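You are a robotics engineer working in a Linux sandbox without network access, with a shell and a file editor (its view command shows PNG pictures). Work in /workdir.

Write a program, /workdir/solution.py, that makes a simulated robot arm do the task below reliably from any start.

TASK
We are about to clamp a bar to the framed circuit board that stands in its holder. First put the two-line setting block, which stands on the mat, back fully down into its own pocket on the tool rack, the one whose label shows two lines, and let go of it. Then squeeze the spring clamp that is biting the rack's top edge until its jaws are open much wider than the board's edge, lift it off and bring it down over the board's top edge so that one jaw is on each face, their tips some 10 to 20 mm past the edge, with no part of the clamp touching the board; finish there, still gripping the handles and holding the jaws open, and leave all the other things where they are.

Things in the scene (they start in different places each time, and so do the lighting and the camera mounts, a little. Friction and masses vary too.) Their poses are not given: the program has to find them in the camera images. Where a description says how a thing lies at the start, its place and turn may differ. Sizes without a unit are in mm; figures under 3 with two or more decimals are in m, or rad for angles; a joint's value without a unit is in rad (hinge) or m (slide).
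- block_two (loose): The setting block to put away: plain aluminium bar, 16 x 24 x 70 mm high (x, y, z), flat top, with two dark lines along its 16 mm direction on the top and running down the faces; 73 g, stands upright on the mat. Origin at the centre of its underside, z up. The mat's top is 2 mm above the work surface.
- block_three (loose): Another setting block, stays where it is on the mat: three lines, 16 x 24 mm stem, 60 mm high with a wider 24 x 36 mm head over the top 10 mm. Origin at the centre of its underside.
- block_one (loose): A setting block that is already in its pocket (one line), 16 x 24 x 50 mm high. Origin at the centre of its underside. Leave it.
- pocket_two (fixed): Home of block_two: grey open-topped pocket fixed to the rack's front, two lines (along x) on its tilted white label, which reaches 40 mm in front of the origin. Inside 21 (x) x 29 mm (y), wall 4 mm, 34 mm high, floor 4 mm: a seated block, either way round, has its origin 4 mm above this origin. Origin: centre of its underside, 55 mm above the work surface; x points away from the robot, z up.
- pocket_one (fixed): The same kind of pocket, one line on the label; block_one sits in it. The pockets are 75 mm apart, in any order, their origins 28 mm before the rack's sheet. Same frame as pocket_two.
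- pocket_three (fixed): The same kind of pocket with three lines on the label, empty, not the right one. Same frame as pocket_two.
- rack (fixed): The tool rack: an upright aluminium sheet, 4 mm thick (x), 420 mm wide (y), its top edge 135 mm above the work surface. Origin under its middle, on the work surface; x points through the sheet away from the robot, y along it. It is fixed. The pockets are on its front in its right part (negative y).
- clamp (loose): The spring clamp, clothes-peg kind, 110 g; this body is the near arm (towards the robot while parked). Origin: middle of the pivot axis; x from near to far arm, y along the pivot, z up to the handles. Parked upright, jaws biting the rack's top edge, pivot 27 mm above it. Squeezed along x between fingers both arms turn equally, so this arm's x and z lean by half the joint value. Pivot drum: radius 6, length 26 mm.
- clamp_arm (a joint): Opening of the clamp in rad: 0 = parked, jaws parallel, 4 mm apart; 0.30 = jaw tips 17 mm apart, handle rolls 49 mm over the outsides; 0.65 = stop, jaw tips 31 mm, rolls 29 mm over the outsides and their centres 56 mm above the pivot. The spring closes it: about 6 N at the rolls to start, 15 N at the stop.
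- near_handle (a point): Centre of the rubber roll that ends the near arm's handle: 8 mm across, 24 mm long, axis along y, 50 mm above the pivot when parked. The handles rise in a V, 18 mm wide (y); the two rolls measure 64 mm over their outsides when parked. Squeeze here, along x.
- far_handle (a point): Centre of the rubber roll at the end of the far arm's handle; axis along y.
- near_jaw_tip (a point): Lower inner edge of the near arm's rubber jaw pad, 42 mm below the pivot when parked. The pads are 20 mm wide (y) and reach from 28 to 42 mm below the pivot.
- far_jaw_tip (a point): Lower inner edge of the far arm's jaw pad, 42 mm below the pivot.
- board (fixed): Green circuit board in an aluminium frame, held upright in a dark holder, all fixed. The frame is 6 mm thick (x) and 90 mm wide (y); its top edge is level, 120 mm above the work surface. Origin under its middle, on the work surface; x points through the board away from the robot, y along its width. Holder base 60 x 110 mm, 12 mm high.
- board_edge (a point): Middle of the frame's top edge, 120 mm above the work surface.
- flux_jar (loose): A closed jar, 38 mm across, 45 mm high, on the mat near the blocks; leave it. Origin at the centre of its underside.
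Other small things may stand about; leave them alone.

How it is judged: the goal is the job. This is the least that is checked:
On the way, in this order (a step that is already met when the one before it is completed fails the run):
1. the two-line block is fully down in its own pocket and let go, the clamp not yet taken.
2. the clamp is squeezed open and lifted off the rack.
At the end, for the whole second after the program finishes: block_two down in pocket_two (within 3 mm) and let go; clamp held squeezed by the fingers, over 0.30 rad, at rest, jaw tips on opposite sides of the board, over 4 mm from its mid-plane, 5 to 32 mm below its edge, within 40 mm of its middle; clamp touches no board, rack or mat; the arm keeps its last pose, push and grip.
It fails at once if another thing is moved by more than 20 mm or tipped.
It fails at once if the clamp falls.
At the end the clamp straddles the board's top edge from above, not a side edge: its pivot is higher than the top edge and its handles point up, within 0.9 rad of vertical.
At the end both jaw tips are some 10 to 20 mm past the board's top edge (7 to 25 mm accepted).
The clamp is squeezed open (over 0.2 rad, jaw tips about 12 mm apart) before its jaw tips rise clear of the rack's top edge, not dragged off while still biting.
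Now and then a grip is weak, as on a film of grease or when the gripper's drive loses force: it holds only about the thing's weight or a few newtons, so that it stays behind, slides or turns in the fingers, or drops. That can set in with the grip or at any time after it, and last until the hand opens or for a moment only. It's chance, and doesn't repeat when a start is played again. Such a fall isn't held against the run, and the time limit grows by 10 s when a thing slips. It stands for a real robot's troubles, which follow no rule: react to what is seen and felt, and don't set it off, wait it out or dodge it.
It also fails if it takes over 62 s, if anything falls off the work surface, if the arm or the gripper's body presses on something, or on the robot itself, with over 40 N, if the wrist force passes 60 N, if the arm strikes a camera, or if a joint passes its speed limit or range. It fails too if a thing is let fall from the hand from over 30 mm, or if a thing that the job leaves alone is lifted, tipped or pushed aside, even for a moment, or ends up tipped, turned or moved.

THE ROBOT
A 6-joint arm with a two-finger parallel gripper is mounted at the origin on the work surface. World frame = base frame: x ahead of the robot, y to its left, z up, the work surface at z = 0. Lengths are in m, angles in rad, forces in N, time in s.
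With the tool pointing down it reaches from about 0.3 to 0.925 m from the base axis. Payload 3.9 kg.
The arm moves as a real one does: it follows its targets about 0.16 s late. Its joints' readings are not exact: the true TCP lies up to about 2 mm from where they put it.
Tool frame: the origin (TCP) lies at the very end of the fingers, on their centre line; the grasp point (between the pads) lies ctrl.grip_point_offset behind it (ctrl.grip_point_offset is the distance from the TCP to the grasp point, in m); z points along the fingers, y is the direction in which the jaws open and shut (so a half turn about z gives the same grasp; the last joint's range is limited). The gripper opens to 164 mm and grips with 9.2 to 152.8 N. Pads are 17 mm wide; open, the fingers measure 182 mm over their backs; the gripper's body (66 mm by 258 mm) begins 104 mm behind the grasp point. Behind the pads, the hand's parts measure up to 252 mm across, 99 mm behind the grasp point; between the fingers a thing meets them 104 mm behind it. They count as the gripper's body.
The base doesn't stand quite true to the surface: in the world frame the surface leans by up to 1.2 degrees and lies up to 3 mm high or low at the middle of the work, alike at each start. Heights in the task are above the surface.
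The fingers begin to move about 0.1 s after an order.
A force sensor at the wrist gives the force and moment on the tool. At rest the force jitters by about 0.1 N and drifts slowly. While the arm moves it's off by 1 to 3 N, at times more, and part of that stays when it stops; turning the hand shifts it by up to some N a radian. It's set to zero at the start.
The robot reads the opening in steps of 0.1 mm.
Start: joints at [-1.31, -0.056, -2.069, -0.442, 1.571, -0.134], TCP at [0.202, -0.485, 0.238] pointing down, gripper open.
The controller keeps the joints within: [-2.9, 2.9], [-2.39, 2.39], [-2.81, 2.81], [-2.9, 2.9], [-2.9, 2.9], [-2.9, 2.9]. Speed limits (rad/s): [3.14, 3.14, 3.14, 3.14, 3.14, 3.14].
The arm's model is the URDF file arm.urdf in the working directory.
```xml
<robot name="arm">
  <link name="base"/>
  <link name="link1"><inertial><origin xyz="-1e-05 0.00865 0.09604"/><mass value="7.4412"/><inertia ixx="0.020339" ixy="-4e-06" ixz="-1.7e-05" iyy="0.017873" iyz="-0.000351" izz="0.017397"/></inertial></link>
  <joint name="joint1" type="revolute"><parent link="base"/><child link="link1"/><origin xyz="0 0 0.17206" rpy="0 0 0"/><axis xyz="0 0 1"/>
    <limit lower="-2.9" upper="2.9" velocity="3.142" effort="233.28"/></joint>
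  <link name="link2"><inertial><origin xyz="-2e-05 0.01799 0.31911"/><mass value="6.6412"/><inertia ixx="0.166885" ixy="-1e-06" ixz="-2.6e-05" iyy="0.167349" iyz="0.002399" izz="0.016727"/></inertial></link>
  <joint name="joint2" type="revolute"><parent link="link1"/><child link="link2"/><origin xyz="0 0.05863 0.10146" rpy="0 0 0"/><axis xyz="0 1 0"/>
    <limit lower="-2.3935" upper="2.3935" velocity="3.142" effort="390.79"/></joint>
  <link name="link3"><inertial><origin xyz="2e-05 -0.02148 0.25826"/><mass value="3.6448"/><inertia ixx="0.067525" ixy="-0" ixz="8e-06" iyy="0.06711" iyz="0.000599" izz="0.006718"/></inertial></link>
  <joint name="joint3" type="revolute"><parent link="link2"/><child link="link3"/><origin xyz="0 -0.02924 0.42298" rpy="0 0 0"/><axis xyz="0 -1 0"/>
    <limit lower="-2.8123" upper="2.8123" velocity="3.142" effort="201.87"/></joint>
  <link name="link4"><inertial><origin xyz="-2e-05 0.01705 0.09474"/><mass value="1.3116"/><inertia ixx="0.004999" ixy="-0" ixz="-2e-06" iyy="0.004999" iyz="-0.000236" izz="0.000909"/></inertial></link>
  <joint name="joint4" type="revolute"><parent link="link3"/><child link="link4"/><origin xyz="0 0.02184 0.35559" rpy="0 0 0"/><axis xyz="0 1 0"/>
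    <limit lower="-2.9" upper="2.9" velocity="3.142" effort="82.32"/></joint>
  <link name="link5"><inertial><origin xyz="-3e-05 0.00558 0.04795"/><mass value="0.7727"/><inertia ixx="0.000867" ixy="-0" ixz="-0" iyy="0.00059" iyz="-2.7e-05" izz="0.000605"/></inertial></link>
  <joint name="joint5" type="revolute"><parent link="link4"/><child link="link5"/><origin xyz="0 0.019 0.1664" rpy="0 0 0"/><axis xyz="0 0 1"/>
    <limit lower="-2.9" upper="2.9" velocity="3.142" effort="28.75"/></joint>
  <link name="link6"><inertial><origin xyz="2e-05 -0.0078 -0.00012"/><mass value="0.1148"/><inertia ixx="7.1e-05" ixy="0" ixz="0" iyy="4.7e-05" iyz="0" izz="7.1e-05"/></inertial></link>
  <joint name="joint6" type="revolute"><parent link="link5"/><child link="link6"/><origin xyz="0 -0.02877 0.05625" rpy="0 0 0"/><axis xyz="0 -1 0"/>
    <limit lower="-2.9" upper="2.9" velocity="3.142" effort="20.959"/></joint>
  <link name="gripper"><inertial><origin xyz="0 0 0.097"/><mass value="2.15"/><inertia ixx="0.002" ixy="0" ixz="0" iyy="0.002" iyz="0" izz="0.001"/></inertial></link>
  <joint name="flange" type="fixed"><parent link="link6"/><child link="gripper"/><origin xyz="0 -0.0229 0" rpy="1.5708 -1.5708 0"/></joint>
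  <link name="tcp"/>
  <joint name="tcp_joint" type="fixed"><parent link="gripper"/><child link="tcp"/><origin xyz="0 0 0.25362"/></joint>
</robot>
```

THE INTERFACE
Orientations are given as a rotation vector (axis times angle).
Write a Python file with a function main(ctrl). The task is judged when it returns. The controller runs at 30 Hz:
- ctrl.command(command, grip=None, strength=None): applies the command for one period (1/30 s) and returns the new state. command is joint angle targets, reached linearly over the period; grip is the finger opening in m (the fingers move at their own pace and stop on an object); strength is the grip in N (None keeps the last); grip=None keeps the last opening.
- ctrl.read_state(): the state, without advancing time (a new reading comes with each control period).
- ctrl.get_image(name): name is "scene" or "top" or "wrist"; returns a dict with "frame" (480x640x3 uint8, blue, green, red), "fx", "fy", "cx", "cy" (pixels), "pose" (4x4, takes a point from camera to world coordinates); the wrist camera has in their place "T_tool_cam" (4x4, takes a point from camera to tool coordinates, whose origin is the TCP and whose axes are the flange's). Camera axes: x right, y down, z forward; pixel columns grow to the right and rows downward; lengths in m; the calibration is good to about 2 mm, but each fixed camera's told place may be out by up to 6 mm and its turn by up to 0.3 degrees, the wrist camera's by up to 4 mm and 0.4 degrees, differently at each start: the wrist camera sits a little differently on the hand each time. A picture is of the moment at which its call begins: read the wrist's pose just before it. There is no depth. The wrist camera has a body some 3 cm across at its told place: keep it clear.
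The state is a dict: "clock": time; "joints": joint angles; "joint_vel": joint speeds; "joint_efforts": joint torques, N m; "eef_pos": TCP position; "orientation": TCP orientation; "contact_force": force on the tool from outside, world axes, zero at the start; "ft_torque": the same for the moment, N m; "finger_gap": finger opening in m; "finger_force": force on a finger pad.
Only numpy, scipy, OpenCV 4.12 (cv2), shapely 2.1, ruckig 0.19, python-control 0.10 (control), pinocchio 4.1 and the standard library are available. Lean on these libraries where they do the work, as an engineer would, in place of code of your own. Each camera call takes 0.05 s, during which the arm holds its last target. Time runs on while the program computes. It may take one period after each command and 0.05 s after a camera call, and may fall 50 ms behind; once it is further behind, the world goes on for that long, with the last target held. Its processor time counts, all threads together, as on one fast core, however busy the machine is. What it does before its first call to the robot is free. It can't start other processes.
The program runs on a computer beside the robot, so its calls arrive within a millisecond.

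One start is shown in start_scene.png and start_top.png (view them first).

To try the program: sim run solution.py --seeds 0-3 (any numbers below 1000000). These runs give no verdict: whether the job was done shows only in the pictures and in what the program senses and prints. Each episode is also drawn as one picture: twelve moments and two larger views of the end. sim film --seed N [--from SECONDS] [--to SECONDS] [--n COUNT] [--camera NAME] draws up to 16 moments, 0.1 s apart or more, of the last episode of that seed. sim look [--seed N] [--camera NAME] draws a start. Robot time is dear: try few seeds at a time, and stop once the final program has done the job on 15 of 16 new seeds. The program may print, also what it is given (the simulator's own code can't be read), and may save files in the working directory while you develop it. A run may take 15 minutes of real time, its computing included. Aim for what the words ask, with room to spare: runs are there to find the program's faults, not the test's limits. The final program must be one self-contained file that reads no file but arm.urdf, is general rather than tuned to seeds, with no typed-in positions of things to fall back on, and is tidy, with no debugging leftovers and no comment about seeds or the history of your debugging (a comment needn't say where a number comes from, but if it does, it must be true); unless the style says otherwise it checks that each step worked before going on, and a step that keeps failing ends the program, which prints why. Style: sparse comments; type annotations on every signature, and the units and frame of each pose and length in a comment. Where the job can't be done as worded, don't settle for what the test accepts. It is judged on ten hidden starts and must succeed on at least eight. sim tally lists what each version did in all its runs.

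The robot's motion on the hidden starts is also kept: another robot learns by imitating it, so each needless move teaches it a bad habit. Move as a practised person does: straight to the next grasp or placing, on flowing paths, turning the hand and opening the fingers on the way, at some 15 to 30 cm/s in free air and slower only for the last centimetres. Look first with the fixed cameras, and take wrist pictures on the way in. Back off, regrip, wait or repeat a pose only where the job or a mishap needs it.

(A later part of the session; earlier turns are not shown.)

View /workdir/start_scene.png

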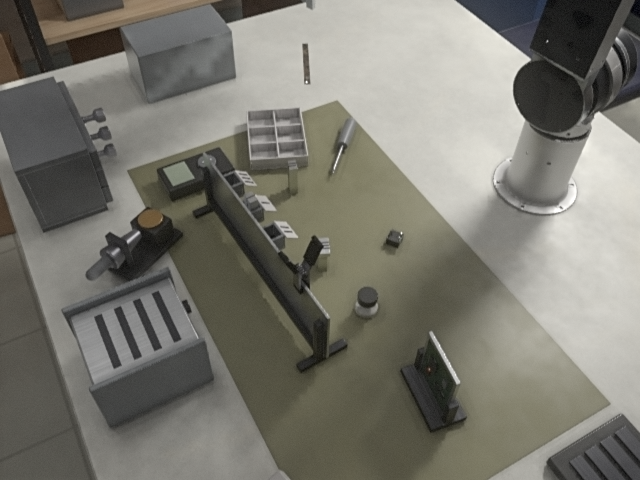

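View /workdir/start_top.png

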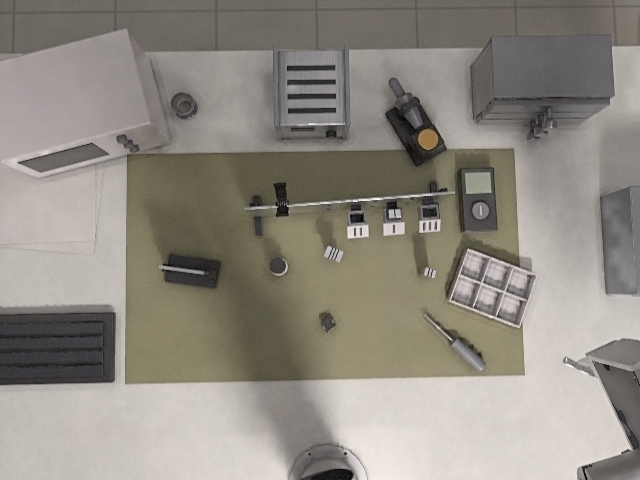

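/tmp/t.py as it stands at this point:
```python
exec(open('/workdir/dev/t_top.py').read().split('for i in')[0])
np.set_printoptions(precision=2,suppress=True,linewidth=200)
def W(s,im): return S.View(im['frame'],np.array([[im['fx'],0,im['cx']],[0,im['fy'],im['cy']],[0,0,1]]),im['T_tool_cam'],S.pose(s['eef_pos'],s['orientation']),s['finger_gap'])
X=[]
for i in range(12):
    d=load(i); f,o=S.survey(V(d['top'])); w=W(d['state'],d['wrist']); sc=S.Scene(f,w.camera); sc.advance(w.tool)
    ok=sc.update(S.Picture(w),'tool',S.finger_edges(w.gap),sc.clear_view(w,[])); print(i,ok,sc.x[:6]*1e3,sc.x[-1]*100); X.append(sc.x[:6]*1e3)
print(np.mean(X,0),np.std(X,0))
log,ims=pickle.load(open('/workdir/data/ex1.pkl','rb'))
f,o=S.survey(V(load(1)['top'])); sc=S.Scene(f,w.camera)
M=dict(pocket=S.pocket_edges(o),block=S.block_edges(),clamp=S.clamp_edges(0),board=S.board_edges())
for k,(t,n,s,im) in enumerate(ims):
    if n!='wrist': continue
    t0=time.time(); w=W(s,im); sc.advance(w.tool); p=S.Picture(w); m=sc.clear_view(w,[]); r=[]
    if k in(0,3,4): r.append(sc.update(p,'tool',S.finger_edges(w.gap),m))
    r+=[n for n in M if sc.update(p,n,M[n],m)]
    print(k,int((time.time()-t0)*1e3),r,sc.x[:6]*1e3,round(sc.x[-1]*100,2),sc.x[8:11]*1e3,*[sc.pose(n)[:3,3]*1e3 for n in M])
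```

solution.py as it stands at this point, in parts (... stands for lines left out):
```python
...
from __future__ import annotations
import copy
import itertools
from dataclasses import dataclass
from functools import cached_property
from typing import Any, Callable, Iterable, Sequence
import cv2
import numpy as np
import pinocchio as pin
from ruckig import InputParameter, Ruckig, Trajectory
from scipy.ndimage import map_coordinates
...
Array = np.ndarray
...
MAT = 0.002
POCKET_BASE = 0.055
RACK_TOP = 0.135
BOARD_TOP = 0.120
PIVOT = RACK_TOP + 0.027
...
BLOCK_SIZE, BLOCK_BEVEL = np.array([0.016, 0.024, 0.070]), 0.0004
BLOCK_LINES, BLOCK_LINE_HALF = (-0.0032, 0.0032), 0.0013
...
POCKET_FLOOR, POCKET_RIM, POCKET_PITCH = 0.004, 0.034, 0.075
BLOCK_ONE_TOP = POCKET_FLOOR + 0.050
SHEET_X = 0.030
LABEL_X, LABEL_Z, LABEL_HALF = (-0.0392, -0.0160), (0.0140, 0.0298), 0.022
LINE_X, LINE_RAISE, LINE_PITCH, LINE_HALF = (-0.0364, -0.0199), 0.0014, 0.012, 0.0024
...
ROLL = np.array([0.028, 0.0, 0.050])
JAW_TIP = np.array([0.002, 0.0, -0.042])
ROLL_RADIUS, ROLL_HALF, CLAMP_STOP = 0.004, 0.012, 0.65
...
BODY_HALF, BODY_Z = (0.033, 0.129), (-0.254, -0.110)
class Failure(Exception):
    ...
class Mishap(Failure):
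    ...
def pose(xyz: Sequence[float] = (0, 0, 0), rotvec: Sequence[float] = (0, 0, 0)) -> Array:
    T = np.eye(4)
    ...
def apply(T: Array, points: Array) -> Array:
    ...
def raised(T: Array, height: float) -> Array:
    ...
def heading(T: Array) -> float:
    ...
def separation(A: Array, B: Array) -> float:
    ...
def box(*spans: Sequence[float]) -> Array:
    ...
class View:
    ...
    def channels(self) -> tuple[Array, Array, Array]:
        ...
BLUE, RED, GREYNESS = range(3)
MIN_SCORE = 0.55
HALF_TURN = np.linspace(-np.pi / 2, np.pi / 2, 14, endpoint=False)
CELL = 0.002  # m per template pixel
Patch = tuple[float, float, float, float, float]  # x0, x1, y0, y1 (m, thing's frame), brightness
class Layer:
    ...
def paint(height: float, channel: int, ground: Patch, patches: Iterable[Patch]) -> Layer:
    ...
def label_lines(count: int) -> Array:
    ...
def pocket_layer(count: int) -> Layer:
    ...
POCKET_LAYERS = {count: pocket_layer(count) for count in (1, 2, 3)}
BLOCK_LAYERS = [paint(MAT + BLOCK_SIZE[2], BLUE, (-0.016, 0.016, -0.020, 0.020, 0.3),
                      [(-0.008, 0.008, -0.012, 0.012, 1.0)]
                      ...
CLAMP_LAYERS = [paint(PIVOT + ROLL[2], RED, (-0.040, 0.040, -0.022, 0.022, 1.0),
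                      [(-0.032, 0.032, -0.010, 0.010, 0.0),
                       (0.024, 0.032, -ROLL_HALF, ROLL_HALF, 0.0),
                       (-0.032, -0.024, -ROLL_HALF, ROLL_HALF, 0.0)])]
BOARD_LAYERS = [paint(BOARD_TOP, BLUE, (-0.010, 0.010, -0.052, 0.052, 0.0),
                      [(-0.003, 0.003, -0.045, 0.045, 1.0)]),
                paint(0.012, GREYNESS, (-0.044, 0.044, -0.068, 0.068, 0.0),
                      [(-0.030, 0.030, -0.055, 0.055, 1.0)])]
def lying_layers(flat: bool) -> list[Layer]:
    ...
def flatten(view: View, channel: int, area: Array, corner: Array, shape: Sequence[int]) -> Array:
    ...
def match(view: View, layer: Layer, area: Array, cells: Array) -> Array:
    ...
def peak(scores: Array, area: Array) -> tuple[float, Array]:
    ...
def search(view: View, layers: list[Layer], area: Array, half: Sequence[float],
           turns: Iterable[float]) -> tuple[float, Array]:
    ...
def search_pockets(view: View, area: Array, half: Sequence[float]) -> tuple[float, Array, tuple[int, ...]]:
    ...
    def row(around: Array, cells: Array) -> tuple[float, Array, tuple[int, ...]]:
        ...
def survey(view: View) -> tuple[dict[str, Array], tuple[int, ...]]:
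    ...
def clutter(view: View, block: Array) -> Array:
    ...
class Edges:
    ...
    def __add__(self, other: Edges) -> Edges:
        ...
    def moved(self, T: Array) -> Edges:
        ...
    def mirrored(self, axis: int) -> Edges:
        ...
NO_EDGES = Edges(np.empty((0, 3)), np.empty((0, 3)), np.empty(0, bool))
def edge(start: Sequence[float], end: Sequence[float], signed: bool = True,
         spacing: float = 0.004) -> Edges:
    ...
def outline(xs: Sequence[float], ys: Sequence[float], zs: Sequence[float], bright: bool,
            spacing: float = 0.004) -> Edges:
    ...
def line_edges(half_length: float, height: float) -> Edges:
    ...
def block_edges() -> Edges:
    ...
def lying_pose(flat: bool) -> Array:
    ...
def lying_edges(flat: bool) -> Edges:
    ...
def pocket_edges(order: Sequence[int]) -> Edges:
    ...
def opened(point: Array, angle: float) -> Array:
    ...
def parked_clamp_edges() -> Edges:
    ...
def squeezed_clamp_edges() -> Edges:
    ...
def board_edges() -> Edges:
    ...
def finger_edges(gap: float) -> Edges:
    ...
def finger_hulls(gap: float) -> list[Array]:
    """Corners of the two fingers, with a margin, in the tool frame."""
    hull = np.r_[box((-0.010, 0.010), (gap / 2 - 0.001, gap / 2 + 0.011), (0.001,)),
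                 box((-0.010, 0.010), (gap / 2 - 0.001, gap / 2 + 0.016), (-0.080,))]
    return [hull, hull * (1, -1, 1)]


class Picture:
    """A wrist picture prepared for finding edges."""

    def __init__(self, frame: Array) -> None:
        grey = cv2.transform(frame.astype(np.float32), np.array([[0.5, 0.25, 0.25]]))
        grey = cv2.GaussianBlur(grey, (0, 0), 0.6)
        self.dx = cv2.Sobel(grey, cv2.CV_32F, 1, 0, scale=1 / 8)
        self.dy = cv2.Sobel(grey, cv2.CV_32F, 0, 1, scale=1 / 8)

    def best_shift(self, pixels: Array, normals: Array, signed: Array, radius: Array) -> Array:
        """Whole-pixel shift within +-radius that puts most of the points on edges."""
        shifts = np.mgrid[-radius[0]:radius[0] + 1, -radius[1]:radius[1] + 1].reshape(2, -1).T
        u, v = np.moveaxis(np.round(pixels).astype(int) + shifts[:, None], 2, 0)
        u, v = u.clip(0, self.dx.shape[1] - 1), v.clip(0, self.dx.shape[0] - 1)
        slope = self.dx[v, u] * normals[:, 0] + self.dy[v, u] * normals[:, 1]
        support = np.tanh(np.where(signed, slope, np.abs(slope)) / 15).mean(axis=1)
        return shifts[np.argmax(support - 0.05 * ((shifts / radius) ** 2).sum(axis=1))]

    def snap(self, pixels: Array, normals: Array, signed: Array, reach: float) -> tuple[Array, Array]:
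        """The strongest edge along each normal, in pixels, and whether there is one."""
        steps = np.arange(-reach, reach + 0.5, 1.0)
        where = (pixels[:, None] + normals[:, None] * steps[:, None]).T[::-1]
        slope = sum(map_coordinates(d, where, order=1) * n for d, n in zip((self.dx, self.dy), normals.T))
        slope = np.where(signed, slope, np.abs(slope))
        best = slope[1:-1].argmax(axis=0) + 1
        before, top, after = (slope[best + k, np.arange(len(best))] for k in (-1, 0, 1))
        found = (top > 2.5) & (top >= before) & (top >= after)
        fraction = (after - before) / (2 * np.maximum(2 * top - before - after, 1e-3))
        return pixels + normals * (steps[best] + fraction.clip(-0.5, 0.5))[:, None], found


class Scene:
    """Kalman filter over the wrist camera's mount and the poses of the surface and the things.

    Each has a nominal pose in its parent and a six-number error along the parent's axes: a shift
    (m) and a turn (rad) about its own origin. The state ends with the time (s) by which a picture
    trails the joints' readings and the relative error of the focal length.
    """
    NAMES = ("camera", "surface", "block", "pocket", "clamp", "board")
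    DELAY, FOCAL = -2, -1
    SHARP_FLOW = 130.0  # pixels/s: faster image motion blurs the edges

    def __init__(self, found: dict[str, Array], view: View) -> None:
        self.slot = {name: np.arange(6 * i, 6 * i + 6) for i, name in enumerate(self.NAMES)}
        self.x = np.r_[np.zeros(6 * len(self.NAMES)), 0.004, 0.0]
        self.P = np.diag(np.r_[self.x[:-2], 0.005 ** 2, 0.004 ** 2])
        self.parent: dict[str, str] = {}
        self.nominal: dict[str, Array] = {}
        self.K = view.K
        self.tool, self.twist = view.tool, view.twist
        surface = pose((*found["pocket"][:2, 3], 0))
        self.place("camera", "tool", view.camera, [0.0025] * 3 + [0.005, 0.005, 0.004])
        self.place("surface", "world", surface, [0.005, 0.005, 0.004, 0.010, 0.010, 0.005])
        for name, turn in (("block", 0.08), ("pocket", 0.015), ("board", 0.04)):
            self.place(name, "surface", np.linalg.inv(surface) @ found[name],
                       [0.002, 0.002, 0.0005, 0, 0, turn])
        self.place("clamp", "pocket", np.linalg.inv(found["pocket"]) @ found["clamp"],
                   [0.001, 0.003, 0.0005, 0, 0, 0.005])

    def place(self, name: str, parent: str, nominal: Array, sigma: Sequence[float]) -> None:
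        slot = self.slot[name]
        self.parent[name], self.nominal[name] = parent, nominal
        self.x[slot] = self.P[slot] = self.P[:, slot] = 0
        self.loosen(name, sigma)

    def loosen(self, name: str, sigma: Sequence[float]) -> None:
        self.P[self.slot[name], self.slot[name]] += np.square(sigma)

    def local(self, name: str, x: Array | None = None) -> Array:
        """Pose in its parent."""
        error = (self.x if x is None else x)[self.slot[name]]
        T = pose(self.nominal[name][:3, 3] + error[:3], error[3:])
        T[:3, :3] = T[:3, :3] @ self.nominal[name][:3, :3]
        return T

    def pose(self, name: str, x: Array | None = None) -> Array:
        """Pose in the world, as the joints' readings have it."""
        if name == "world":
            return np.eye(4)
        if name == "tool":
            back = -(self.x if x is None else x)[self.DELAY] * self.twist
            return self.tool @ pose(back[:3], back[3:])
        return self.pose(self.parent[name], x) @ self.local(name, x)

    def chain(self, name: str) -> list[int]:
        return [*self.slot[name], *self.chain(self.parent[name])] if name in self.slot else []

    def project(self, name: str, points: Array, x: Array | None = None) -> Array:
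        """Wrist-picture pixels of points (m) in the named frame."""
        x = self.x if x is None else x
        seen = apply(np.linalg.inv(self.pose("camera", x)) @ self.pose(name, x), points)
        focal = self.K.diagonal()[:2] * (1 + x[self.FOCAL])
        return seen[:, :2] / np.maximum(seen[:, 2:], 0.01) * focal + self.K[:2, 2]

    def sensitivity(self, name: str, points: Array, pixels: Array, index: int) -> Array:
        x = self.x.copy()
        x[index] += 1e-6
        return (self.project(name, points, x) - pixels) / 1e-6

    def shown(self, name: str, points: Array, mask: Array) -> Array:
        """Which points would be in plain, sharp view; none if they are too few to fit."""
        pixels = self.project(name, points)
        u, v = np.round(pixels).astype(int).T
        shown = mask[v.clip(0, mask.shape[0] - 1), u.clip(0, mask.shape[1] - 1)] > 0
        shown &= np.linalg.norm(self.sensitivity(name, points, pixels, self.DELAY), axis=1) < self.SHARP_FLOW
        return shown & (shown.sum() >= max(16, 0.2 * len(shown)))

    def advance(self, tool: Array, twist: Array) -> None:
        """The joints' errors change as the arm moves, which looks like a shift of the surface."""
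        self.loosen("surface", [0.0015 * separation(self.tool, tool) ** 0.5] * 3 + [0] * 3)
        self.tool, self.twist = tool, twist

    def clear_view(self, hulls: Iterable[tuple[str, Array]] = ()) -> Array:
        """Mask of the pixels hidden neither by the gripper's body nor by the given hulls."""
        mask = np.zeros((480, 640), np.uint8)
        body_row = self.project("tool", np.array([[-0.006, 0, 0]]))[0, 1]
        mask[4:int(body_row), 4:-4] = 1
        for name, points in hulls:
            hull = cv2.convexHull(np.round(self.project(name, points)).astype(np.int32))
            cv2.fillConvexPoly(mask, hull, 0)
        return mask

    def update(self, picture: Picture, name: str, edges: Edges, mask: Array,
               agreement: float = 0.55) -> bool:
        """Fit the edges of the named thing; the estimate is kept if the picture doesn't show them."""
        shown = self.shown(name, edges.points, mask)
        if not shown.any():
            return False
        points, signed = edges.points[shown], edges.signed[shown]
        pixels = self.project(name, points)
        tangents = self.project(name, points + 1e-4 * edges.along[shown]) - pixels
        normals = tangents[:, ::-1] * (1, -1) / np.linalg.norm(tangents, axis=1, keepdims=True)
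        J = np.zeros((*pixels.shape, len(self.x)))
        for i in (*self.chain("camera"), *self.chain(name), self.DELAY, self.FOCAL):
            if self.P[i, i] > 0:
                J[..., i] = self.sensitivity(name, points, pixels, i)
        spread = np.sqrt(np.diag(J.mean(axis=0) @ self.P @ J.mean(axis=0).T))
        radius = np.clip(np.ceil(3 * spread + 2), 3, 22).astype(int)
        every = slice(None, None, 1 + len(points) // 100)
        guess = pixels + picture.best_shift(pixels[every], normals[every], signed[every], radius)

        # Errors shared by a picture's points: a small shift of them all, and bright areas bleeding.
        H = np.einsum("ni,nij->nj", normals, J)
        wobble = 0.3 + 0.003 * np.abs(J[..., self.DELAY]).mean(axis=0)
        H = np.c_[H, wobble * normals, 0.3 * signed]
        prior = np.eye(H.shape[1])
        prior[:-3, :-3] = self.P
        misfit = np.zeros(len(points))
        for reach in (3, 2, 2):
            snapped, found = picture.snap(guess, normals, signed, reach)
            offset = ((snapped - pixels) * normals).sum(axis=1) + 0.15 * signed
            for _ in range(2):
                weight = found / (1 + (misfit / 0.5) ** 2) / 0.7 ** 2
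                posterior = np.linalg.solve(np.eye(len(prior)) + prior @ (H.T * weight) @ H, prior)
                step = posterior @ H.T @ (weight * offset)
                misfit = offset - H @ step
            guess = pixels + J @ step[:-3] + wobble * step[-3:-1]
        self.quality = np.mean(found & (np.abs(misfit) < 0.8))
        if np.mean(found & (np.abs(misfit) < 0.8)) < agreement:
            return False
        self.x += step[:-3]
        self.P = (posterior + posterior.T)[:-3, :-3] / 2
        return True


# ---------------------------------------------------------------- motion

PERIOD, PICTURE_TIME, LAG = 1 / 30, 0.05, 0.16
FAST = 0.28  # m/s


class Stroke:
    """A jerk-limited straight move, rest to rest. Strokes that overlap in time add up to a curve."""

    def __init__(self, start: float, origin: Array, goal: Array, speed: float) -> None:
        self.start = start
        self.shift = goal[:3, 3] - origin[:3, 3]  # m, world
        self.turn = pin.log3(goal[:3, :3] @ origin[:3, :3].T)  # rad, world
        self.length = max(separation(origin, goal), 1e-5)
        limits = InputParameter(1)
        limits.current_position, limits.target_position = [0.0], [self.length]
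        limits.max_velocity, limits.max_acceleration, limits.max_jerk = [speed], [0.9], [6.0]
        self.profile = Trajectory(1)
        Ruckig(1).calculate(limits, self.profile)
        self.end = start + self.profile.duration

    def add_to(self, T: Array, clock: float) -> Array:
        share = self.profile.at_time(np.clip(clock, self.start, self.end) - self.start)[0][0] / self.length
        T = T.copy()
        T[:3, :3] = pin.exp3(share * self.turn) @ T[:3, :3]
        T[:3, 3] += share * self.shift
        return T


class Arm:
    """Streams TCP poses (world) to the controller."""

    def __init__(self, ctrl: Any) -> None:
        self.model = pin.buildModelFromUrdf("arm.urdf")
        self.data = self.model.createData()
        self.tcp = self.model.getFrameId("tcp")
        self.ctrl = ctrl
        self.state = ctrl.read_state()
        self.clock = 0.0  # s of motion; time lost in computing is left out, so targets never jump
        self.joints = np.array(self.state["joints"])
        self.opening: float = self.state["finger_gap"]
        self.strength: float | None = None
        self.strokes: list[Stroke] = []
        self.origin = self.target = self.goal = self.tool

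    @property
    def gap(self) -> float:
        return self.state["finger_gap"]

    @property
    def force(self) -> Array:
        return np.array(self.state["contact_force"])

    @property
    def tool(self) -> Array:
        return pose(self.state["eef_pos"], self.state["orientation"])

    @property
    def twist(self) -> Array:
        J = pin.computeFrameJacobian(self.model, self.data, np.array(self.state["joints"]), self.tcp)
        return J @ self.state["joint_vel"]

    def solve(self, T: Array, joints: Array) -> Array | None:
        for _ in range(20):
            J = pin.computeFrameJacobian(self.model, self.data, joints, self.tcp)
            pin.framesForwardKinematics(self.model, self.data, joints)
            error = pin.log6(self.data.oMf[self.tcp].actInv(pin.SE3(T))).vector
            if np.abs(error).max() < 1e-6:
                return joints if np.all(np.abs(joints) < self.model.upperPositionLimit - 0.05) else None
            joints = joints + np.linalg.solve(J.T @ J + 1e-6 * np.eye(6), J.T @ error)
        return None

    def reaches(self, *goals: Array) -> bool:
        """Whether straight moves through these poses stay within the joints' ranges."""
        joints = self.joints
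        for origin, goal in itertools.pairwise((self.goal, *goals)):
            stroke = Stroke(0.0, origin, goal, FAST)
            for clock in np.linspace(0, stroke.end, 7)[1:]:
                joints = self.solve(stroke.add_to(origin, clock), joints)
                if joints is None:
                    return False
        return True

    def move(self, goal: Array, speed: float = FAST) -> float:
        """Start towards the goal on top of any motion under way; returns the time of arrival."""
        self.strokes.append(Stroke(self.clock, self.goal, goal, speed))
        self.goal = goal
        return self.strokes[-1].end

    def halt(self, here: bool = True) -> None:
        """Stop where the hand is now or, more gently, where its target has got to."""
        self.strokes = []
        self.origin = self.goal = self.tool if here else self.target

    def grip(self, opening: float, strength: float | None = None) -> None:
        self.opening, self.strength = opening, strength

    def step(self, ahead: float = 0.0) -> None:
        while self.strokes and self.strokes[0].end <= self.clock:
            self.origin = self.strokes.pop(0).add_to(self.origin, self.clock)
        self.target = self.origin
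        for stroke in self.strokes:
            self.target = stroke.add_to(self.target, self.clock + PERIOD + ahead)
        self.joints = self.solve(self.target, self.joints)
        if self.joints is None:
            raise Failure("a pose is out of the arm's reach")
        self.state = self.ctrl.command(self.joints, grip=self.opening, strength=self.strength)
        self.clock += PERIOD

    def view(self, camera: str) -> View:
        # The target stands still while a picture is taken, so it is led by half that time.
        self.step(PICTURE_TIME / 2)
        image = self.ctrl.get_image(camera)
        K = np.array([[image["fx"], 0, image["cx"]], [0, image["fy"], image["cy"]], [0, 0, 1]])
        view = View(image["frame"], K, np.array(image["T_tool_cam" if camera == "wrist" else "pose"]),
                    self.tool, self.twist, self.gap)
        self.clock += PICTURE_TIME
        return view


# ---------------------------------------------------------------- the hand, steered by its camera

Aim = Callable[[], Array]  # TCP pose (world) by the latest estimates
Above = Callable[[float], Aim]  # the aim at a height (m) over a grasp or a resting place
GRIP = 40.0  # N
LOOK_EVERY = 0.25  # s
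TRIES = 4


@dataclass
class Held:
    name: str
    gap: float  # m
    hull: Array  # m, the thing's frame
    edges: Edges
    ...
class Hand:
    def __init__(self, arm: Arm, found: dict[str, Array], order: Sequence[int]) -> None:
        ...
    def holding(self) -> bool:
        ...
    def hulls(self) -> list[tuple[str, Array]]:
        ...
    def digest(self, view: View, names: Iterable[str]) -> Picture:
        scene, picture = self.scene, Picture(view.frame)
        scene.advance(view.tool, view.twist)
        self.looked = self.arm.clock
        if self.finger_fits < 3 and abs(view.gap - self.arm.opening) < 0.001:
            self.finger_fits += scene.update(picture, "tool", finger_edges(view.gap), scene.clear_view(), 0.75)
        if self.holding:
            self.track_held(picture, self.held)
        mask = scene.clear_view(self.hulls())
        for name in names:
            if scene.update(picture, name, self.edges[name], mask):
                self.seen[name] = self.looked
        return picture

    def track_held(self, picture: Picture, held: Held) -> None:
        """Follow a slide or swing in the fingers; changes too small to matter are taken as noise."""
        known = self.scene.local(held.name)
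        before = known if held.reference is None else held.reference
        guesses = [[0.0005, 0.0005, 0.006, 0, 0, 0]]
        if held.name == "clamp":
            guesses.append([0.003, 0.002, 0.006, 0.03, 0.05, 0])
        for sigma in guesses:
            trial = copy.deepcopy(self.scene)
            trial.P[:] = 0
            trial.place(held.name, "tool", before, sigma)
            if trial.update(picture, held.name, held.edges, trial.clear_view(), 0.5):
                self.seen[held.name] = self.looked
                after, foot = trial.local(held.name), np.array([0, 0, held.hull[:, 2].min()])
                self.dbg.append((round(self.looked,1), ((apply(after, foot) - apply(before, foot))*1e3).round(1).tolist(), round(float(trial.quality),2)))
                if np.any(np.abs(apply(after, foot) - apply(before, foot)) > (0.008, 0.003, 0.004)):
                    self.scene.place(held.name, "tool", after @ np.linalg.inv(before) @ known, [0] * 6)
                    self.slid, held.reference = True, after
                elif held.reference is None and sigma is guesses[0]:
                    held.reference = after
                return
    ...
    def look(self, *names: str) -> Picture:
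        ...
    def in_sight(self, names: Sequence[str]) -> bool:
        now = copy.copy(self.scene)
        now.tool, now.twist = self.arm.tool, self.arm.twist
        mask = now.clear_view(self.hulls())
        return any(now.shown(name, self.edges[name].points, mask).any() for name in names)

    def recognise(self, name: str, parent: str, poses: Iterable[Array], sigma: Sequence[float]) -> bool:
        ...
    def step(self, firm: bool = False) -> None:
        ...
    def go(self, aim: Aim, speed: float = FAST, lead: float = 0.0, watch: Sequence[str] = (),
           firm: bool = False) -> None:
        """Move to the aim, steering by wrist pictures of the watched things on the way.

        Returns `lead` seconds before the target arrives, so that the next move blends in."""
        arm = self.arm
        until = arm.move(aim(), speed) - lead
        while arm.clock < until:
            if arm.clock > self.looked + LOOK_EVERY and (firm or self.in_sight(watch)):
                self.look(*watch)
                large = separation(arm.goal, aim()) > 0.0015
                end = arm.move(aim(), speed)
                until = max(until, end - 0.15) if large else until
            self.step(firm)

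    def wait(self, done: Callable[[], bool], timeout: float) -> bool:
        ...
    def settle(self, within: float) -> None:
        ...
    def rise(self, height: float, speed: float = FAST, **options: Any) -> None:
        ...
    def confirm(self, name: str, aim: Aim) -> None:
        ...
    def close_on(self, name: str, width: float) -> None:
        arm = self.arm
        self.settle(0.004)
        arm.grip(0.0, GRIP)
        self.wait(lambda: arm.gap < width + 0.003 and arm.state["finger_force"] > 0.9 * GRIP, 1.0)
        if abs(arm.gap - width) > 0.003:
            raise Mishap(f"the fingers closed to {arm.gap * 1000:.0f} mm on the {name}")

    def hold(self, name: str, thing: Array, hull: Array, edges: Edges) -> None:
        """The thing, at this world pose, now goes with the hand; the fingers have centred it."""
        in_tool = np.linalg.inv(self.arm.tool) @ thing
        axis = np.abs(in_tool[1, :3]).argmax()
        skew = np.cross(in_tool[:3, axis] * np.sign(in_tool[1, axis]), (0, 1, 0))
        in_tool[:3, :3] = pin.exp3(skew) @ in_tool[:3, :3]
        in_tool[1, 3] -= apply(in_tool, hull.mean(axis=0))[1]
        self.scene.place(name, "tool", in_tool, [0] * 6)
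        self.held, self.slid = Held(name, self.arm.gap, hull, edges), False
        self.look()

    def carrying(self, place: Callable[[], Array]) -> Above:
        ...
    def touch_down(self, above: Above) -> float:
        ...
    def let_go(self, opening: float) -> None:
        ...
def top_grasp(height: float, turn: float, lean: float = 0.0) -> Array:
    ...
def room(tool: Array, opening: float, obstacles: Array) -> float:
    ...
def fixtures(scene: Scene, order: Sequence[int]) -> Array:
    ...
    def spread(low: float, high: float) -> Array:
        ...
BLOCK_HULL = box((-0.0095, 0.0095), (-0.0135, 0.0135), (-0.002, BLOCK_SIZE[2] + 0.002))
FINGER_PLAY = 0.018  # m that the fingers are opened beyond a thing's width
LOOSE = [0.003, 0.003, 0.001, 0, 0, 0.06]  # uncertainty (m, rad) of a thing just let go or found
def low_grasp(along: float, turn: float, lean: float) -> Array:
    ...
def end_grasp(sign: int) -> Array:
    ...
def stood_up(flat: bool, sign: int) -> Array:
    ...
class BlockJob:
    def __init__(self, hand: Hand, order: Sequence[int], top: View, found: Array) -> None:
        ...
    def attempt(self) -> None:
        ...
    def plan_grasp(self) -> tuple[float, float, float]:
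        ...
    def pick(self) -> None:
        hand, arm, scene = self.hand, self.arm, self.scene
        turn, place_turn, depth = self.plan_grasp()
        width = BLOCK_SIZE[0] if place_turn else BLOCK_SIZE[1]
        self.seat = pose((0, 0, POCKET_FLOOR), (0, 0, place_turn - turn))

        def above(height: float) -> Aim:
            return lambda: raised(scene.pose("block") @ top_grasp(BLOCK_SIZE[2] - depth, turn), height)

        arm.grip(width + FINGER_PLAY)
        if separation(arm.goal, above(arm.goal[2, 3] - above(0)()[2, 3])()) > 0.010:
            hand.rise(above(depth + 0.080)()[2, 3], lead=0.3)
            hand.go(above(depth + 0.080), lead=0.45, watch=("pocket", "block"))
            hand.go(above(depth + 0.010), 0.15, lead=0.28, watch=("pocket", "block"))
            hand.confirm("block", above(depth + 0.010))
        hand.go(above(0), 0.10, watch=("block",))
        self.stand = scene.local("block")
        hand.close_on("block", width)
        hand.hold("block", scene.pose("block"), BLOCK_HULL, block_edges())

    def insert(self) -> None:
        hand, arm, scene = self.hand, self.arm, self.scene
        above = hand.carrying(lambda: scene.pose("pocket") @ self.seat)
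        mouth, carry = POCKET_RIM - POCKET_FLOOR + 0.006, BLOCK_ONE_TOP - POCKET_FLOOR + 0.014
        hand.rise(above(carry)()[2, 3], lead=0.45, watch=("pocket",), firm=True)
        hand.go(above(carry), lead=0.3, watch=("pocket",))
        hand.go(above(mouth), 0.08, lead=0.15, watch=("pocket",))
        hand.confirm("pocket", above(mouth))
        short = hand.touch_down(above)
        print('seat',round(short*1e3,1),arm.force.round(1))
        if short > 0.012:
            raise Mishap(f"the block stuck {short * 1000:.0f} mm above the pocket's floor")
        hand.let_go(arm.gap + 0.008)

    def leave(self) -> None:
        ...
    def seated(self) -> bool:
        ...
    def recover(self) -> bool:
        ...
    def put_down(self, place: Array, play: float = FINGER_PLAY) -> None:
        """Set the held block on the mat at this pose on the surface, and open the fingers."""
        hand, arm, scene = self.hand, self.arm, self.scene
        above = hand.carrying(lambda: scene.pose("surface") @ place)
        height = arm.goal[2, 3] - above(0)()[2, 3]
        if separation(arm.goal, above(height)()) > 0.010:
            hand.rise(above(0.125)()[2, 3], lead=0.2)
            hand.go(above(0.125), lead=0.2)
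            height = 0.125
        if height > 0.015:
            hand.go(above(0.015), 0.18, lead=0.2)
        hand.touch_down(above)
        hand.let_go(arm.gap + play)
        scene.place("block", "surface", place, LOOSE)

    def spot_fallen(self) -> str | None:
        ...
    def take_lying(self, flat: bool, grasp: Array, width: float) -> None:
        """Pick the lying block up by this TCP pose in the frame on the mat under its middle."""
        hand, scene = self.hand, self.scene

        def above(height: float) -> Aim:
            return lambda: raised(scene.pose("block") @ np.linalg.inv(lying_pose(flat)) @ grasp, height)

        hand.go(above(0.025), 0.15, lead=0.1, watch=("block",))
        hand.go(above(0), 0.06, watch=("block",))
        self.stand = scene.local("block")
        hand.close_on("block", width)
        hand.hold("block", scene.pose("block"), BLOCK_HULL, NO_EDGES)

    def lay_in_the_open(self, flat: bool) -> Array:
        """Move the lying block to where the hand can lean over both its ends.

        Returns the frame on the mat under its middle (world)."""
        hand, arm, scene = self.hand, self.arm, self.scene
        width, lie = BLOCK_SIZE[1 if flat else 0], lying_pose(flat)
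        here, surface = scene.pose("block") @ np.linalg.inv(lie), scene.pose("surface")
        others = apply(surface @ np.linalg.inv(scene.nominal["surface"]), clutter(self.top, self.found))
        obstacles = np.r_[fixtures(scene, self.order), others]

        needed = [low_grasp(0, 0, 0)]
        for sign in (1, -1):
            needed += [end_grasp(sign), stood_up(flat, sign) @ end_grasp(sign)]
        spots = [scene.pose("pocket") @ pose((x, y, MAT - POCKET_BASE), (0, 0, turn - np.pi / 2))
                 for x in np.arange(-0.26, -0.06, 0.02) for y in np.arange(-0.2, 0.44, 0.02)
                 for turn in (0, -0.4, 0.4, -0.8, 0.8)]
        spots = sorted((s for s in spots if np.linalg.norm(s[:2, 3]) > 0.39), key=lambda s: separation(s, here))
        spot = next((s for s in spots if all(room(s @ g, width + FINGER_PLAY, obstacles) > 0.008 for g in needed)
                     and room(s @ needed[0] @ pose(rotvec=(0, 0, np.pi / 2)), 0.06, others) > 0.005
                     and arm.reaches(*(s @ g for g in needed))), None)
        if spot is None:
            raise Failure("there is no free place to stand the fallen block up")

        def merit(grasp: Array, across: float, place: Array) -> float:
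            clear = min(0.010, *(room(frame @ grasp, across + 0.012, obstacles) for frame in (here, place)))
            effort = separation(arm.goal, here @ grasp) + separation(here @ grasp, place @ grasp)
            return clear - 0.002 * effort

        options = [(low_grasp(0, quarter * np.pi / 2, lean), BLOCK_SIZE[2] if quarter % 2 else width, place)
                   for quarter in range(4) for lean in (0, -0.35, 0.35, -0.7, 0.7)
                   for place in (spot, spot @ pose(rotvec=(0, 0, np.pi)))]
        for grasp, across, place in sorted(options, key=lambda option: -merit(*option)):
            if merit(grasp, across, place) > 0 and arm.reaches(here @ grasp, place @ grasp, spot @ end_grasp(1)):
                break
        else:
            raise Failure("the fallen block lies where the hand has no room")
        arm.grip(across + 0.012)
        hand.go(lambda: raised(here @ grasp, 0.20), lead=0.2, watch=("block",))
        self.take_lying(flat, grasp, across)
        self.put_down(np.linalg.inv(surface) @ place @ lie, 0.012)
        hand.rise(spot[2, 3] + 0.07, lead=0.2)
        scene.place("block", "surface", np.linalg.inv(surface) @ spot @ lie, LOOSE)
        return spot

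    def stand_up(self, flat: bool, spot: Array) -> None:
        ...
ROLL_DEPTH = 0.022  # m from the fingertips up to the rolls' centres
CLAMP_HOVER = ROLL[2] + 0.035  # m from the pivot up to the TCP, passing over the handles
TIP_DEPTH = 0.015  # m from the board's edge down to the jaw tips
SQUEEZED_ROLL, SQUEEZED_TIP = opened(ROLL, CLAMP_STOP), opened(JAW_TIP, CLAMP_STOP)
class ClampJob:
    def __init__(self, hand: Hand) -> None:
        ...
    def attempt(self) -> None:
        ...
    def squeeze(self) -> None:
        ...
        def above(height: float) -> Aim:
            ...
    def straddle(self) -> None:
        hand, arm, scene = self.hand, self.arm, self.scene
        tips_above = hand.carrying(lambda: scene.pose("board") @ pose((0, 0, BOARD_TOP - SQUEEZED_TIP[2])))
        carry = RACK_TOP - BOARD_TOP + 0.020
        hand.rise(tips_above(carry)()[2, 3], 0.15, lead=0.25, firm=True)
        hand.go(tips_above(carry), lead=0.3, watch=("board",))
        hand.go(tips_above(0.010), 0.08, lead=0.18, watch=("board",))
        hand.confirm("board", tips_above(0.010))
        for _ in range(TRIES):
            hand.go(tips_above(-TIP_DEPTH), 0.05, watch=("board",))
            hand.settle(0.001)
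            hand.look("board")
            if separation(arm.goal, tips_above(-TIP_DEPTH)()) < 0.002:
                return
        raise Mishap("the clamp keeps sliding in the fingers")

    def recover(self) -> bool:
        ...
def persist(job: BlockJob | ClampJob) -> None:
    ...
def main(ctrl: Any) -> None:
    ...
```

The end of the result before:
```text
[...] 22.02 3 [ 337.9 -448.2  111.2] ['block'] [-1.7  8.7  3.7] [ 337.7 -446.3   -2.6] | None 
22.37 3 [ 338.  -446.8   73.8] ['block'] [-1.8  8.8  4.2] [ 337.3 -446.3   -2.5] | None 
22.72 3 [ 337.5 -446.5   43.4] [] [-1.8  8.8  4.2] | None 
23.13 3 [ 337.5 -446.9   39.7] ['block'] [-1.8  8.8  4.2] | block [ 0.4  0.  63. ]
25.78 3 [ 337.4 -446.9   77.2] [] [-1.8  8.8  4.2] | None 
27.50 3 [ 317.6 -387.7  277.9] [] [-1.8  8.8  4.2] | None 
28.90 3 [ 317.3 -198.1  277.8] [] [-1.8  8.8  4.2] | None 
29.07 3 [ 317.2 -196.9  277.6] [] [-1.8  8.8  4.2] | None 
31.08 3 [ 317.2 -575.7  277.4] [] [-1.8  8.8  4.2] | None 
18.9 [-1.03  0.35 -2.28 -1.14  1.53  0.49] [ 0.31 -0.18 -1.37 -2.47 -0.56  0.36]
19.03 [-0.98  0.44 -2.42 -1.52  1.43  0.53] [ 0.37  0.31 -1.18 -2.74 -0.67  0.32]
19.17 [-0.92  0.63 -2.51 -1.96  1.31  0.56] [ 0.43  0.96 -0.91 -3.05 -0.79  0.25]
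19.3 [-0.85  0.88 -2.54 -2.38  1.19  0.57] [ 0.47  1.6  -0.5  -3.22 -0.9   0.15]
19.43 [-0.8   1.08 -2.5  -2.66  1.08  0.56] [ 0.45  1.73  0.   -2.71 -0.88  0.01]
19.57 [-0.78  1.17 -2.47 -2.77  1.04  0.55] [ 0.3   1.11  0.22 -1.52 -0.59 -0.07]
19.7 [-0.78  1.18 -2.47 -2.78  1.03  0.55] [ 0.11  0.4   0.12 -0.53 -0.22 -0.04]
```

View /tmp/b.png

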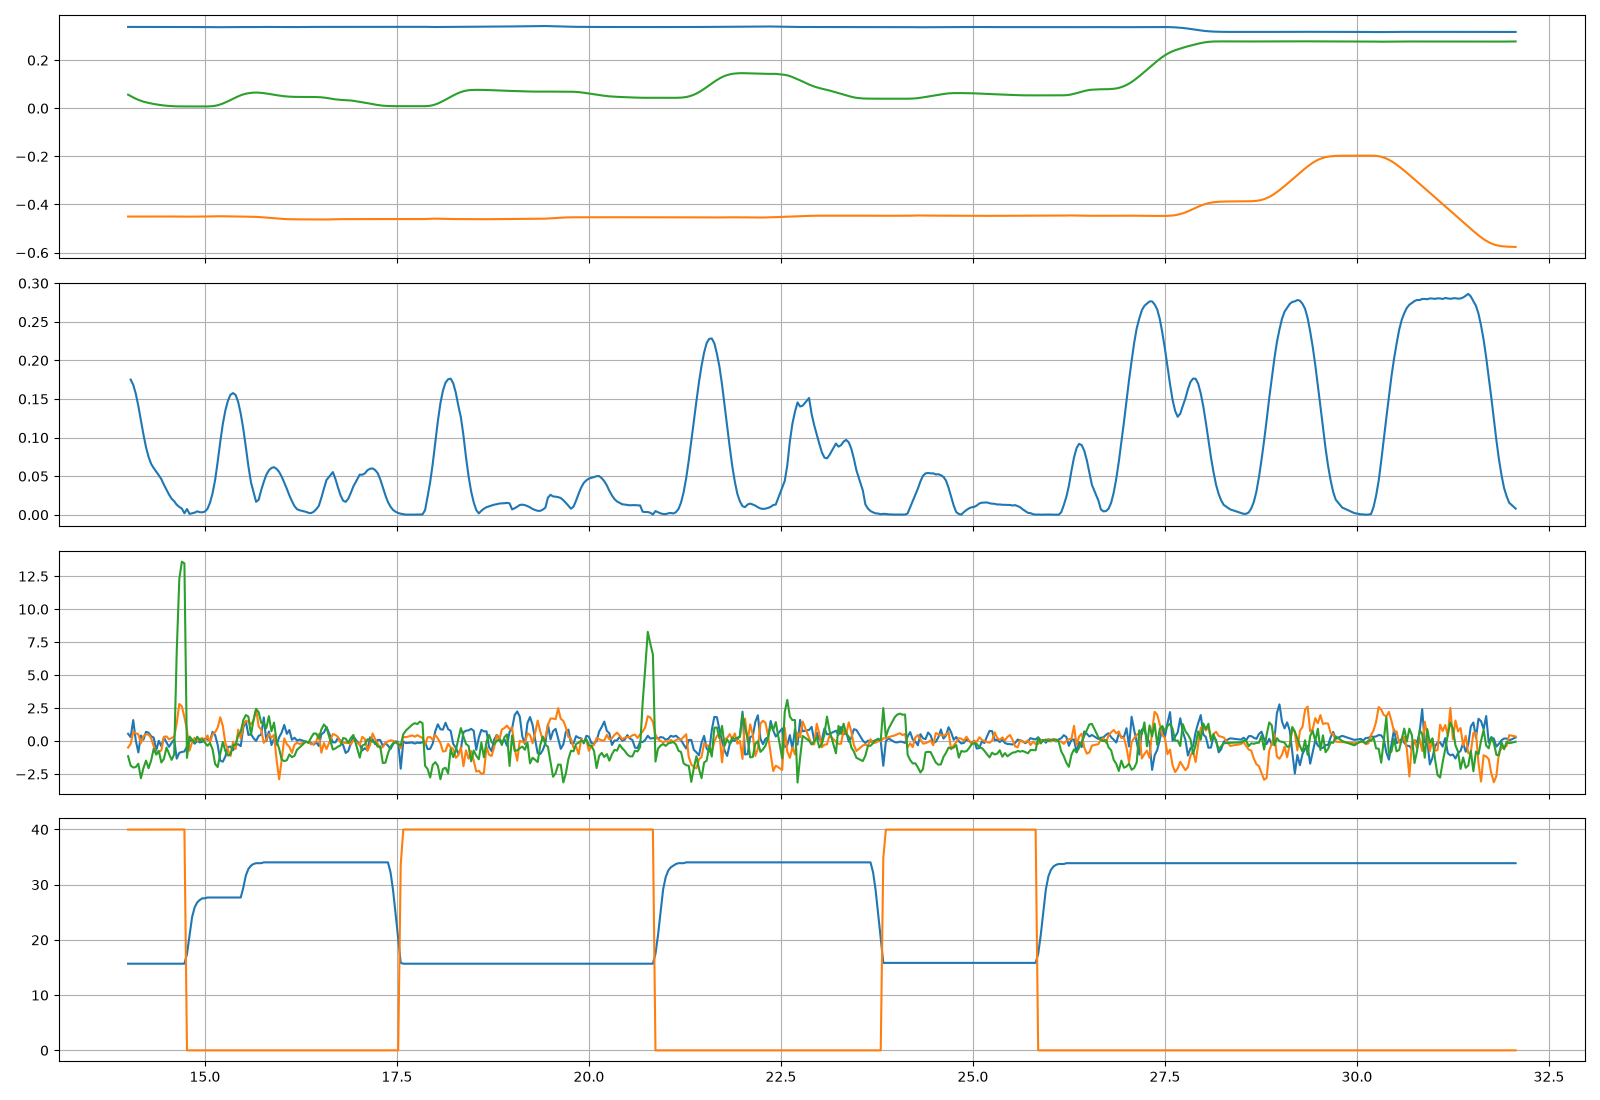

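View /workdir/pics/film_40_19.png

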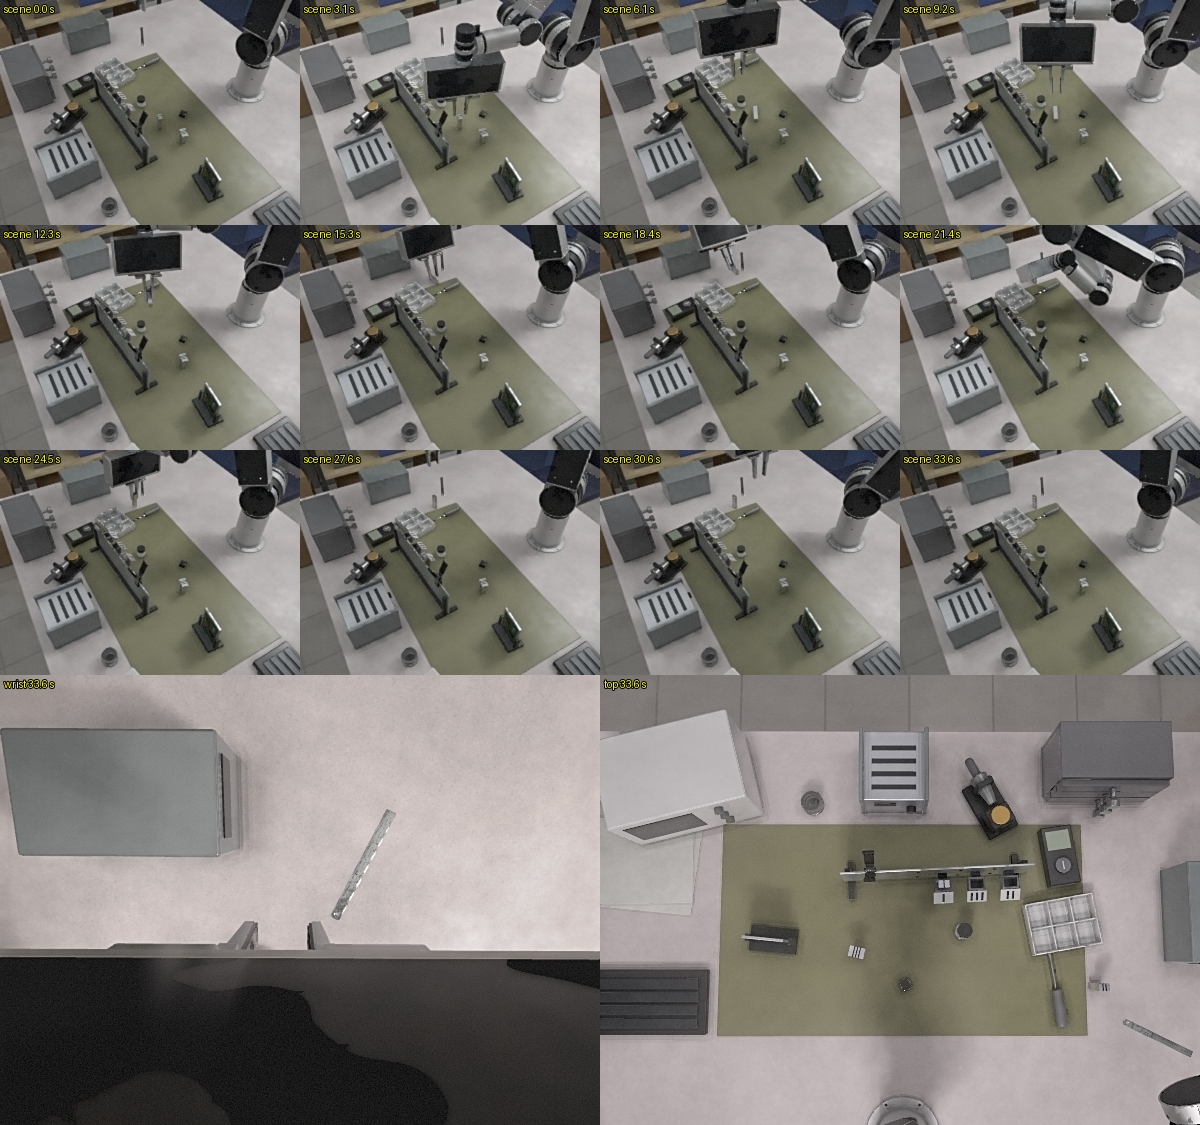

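```bash
cd /workdir; python3 - <<'E'
s=open('solution.py').read()
def R(a,b):
    global s
    assert a in s,a
    s=s.replace(a,b)
a=s.index("    def step(self, ahead");b=s.index("    def view(")
s=s[:a]+'''    def joints_at(self, clock: float) -> Array:
        self.target = self.origin
        for stroke in self.strokes:
            self.target = stroke.add_to(self.target, clock)
        joints = self.solve(self.target, self.joints)
        if joints is None:
            raise Failure("a pose is out of the arm's reach")
        return joints

    def step(self, ahead: float = 0.0) -> None:
        """Send the next target, slowing the whole motion if a joint would run too fast."""
        while self.strokes and self.strokes[0].end <= self.sent:
            self.origin = self.strokes.pop(0).add_to(self.origin, self.sent)
        span = self.clock + PERIOD + ahead - self.sent
        joints = self.joints_at(self.sent + span)
        excess = np.abs(joints - self.joints).max() / (JOINT_SPEED * span)
        if excess > 1:
            span /= excess
            joints = self.joints_at(self.sent + span)
        self.joints, self.sent = joints, self.sent + span
        self.clock = self.sent - ahead
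        self.state = self.ctrl.command(joints, grip=self.opening, strength=self.strength)

'''+s[b:]
R("        self.joints = np.array(self.state[\"joints\"])\n","        self.sent = 0.0  # the clock time of the last target\n        self.joints = np.array(self.state[\"joints\"])\n")
R("FAST = 0.28  # m/s\n","FAST = 0.28  # m/s\nJOINT_SPEED = 2.2  # rad/s\n")
# halting: the jump back to the measured pose must not be slowed
R("        self.origin = self.goal = self.tool if here else self.target\n","""        if here:
            self.target, self.joints = self.tool, np.array(self.state["joints"])
        self.origin = self.goal = self.target
""")
R("    edges: Edges\n    reference","    edges: Edges | None  # for watching it in the fingers\n    reference")
R("        if self.holding:\n            self.track_held","        if self.holding and self.held.edges is not None:\n            self.track_held")
R("""        guesses = [[0.0005, 0.0005, 0.006, 0, 0, 0]]
        if held.name == "clamp":
            guesses.append([0.003, 0.002, 0.006, 0.03, 0.05, 0])
        for sigma in guesses:""","""        slide, swing = [0.0005, 0.0005, 0.006, 0, 0, 0], [0.003, 0.002, 0.006, 0.03, 0.05, 0]
        for sigma in (slide, swing):""");R("sigma is guesses[0]","sigma is slide")
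R("hull: Array, edges: Edges) -> None:","hull: Array, edges: Edges | None = None) -> None:")
R("""edges), False
        self.look()
""","""edges), False
""")
R("BLOCK_HULL, block_edges())","BLOCK_HULL)");R("BLOCK_HULL, NO_EDGES)","BLOCK_HULL)")
R("(firm or self.in_sight(watch))","self.in_sight(watch)")
R("""        return any(now.shown(name, self.edges[name].points, mask).any() for name in names)""","""        return any(self.held and name == self.held.name or now.shown(name, self.edges[name].points, mask).any()
                   for name in names)""")
R("""        for name in names:
            if scene.update""","""        for name in names:
            if scene.parent[name] != "tool" and scene.update""")
R("0.15, lead=0.25, firm=True)","0.15, lead=0.25, watch=(\"clamp\",), firm=True)")
R("POCKET_FLOOR + 0.014","POCKET_FLOOR + 0.018");R("if short > 0.012:","if short > 0.024:  # less than that is a slide in the fingers")
R("""        if height > 0.015:
            hand.go(above(0.015), 0.18, lead=0.2)""","""        if height > 0.030:
            hand.go(above(0.030), 0.18, lead=0.2)""")
a=s.index("    def lay_in_the_open");b=s.index("        def merit")
s=s[:a]+'''    def free_spot(self, flat: bool, near: Array, obstacles: Array) -> Array:
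        """A frame on the mat (world) where the hand can lean over both ends of the lying block."""
        needed = [raised(low_grasp(0, 0, 0), 0.04)]
        for sign in (1, -1):
            needed += [end_grasp(sign), stood_up(flat, sign) @ end_grasp(sign)]
        spots = [self.scene.pose("pocket") @ pose((x, y, MAT - POCKET_BASE), (0, 0, turn - np.pi / 2))
                 for x in np.arange(-0.28, -0.08, 0.015) for y in np.arange(-0.2, 0.4, 0.02)
                 for turn in (0, -0.35, 0.35, -0.7, 0.7)]
        for spot in sorted(spots, key=lambda s: separation(s, near)):
            if (np.linalg.norm(spot[:2, 3]) > 0.35 and np.abs(apply(np.linalg.inv(self.found), spot[:3, 3])).max() < 0.3
                    and all(room(spot @ grasp, 0.045, obstacles) > 0.007 for grasp in needed[1:])
                    and self.arm.reaches(*(spot @ grasp for grasp in needed))):
                return spot
        raise Failure("there is no free place to stand the fallen block up")

    def lay_in_the_open(self, flat: bool) -> Array:
        """Move the lying block to a free spot, and return that spot."""
        hand, arm, scene = self.hand, self.arm, self.scene
        width, lie = BLOCK_SIZE[1 if flat else 0], lying_pose(flat)
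        here, surface = scene.pose("block") @ np.linalg.inv(lie), scene.pose("surface")
        others = apply(surface @ np.linalg.inv(scene.nominal["surface"]), clutter(self.top, self.found))
        obstacles = np.r_[fixtures(scene, self.order), others]
        spot = self.free_spot(flat, here, obstacles)

'''+s[b:]
R("""                if joints is None:
                    return False
""","""                if joints is None or min(joint.translation[2] for joint in self.data.oMi[3:]) < 0.15:
                    return False
""")
R('"""Whether straight moves through these poses stay within the joints\' ranges."""','"""Whether straight moves through these poses keep the joints in range and off the table."""')
open('solution.py','w').write(s)
E
cat > /tmp/t.py <<'E'
import sys,pickle,time,glob; sys.path[:0]=['/workdir']
import numpy as np, solution as S
np.set_printoptions(precision=3,suppress=True)
for r in range(1,20):
    log,ims,D=pickle.load(open(f'/workdir/data/r{r}.pkl','rb'))
    class C:
        def read_state(s): return ims[0][1]
        def command(s,*a,**k): return ims[0][1]
        def get_image(s,n): return next(i[2] for i in ims if i[0]==n)
    arm=S.Arm(C()); top=arm.view('top'); f,o=S.survey(top); h=S.Hand(arm,f,o); j=S.BlockJob(h,o,top,f['block'])
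    ob=np.r_[S.fixtures(h.scene,o),S.clutter(top,f['block'])]; t=time.time()
    try: sp=j.free_spot(True,f['block'],ob); print(r,len(ob),sp[:2,3],round(S.heading(sp),2),round(time.time()-t,2))
    except S.Failure as e: print(r,e,time.time()-t)
E
OMP_NUM_THREADS=1 python3 /tmp/t.py
```

```text
1 11237 [0.374 0.119] -1.13 0.85
2 there is no free place to stand the fallen block up 1.362276315689087
3 11553 [0.37  0.184] -1.2 0.57
4 11335 [0.371 0.124] -1.12 0.37
5 there is no free place to stand the fallen block up 1.8957245349884033
6 11960 [0.373 0.113] -1.24 0.56
7 11470 [0.379 0.102] -1.18 0.96
8 there is no free place to stand the fallen block up 2.4867641925811768
9 12488 [ 0.351 -0.165] -1.93 1.83
10 13088 [ 0.376 -0.167] -1.66 1.57
11 there is no free place to stand the fallen block up 1.811570644378662
12 11308 [0.366 0.166] -0.96 0.21
13 11561 [ 0.33  -0.215] -1.98 1.88
14 11999 [ 0.329 -0.193] -2.19 1.61
15 12162 [ 0.32  -0.236] -2.38 1.76
16 12161 [ 0.34  -0.184] -1.98 1.77
17 there is no free place to stand the fallen block up 1.705714225769043
18 11874 [0.37  0.163] -0.98 0.29
19 11328 [ 0.339 -0.244] -1.88 1.7
```

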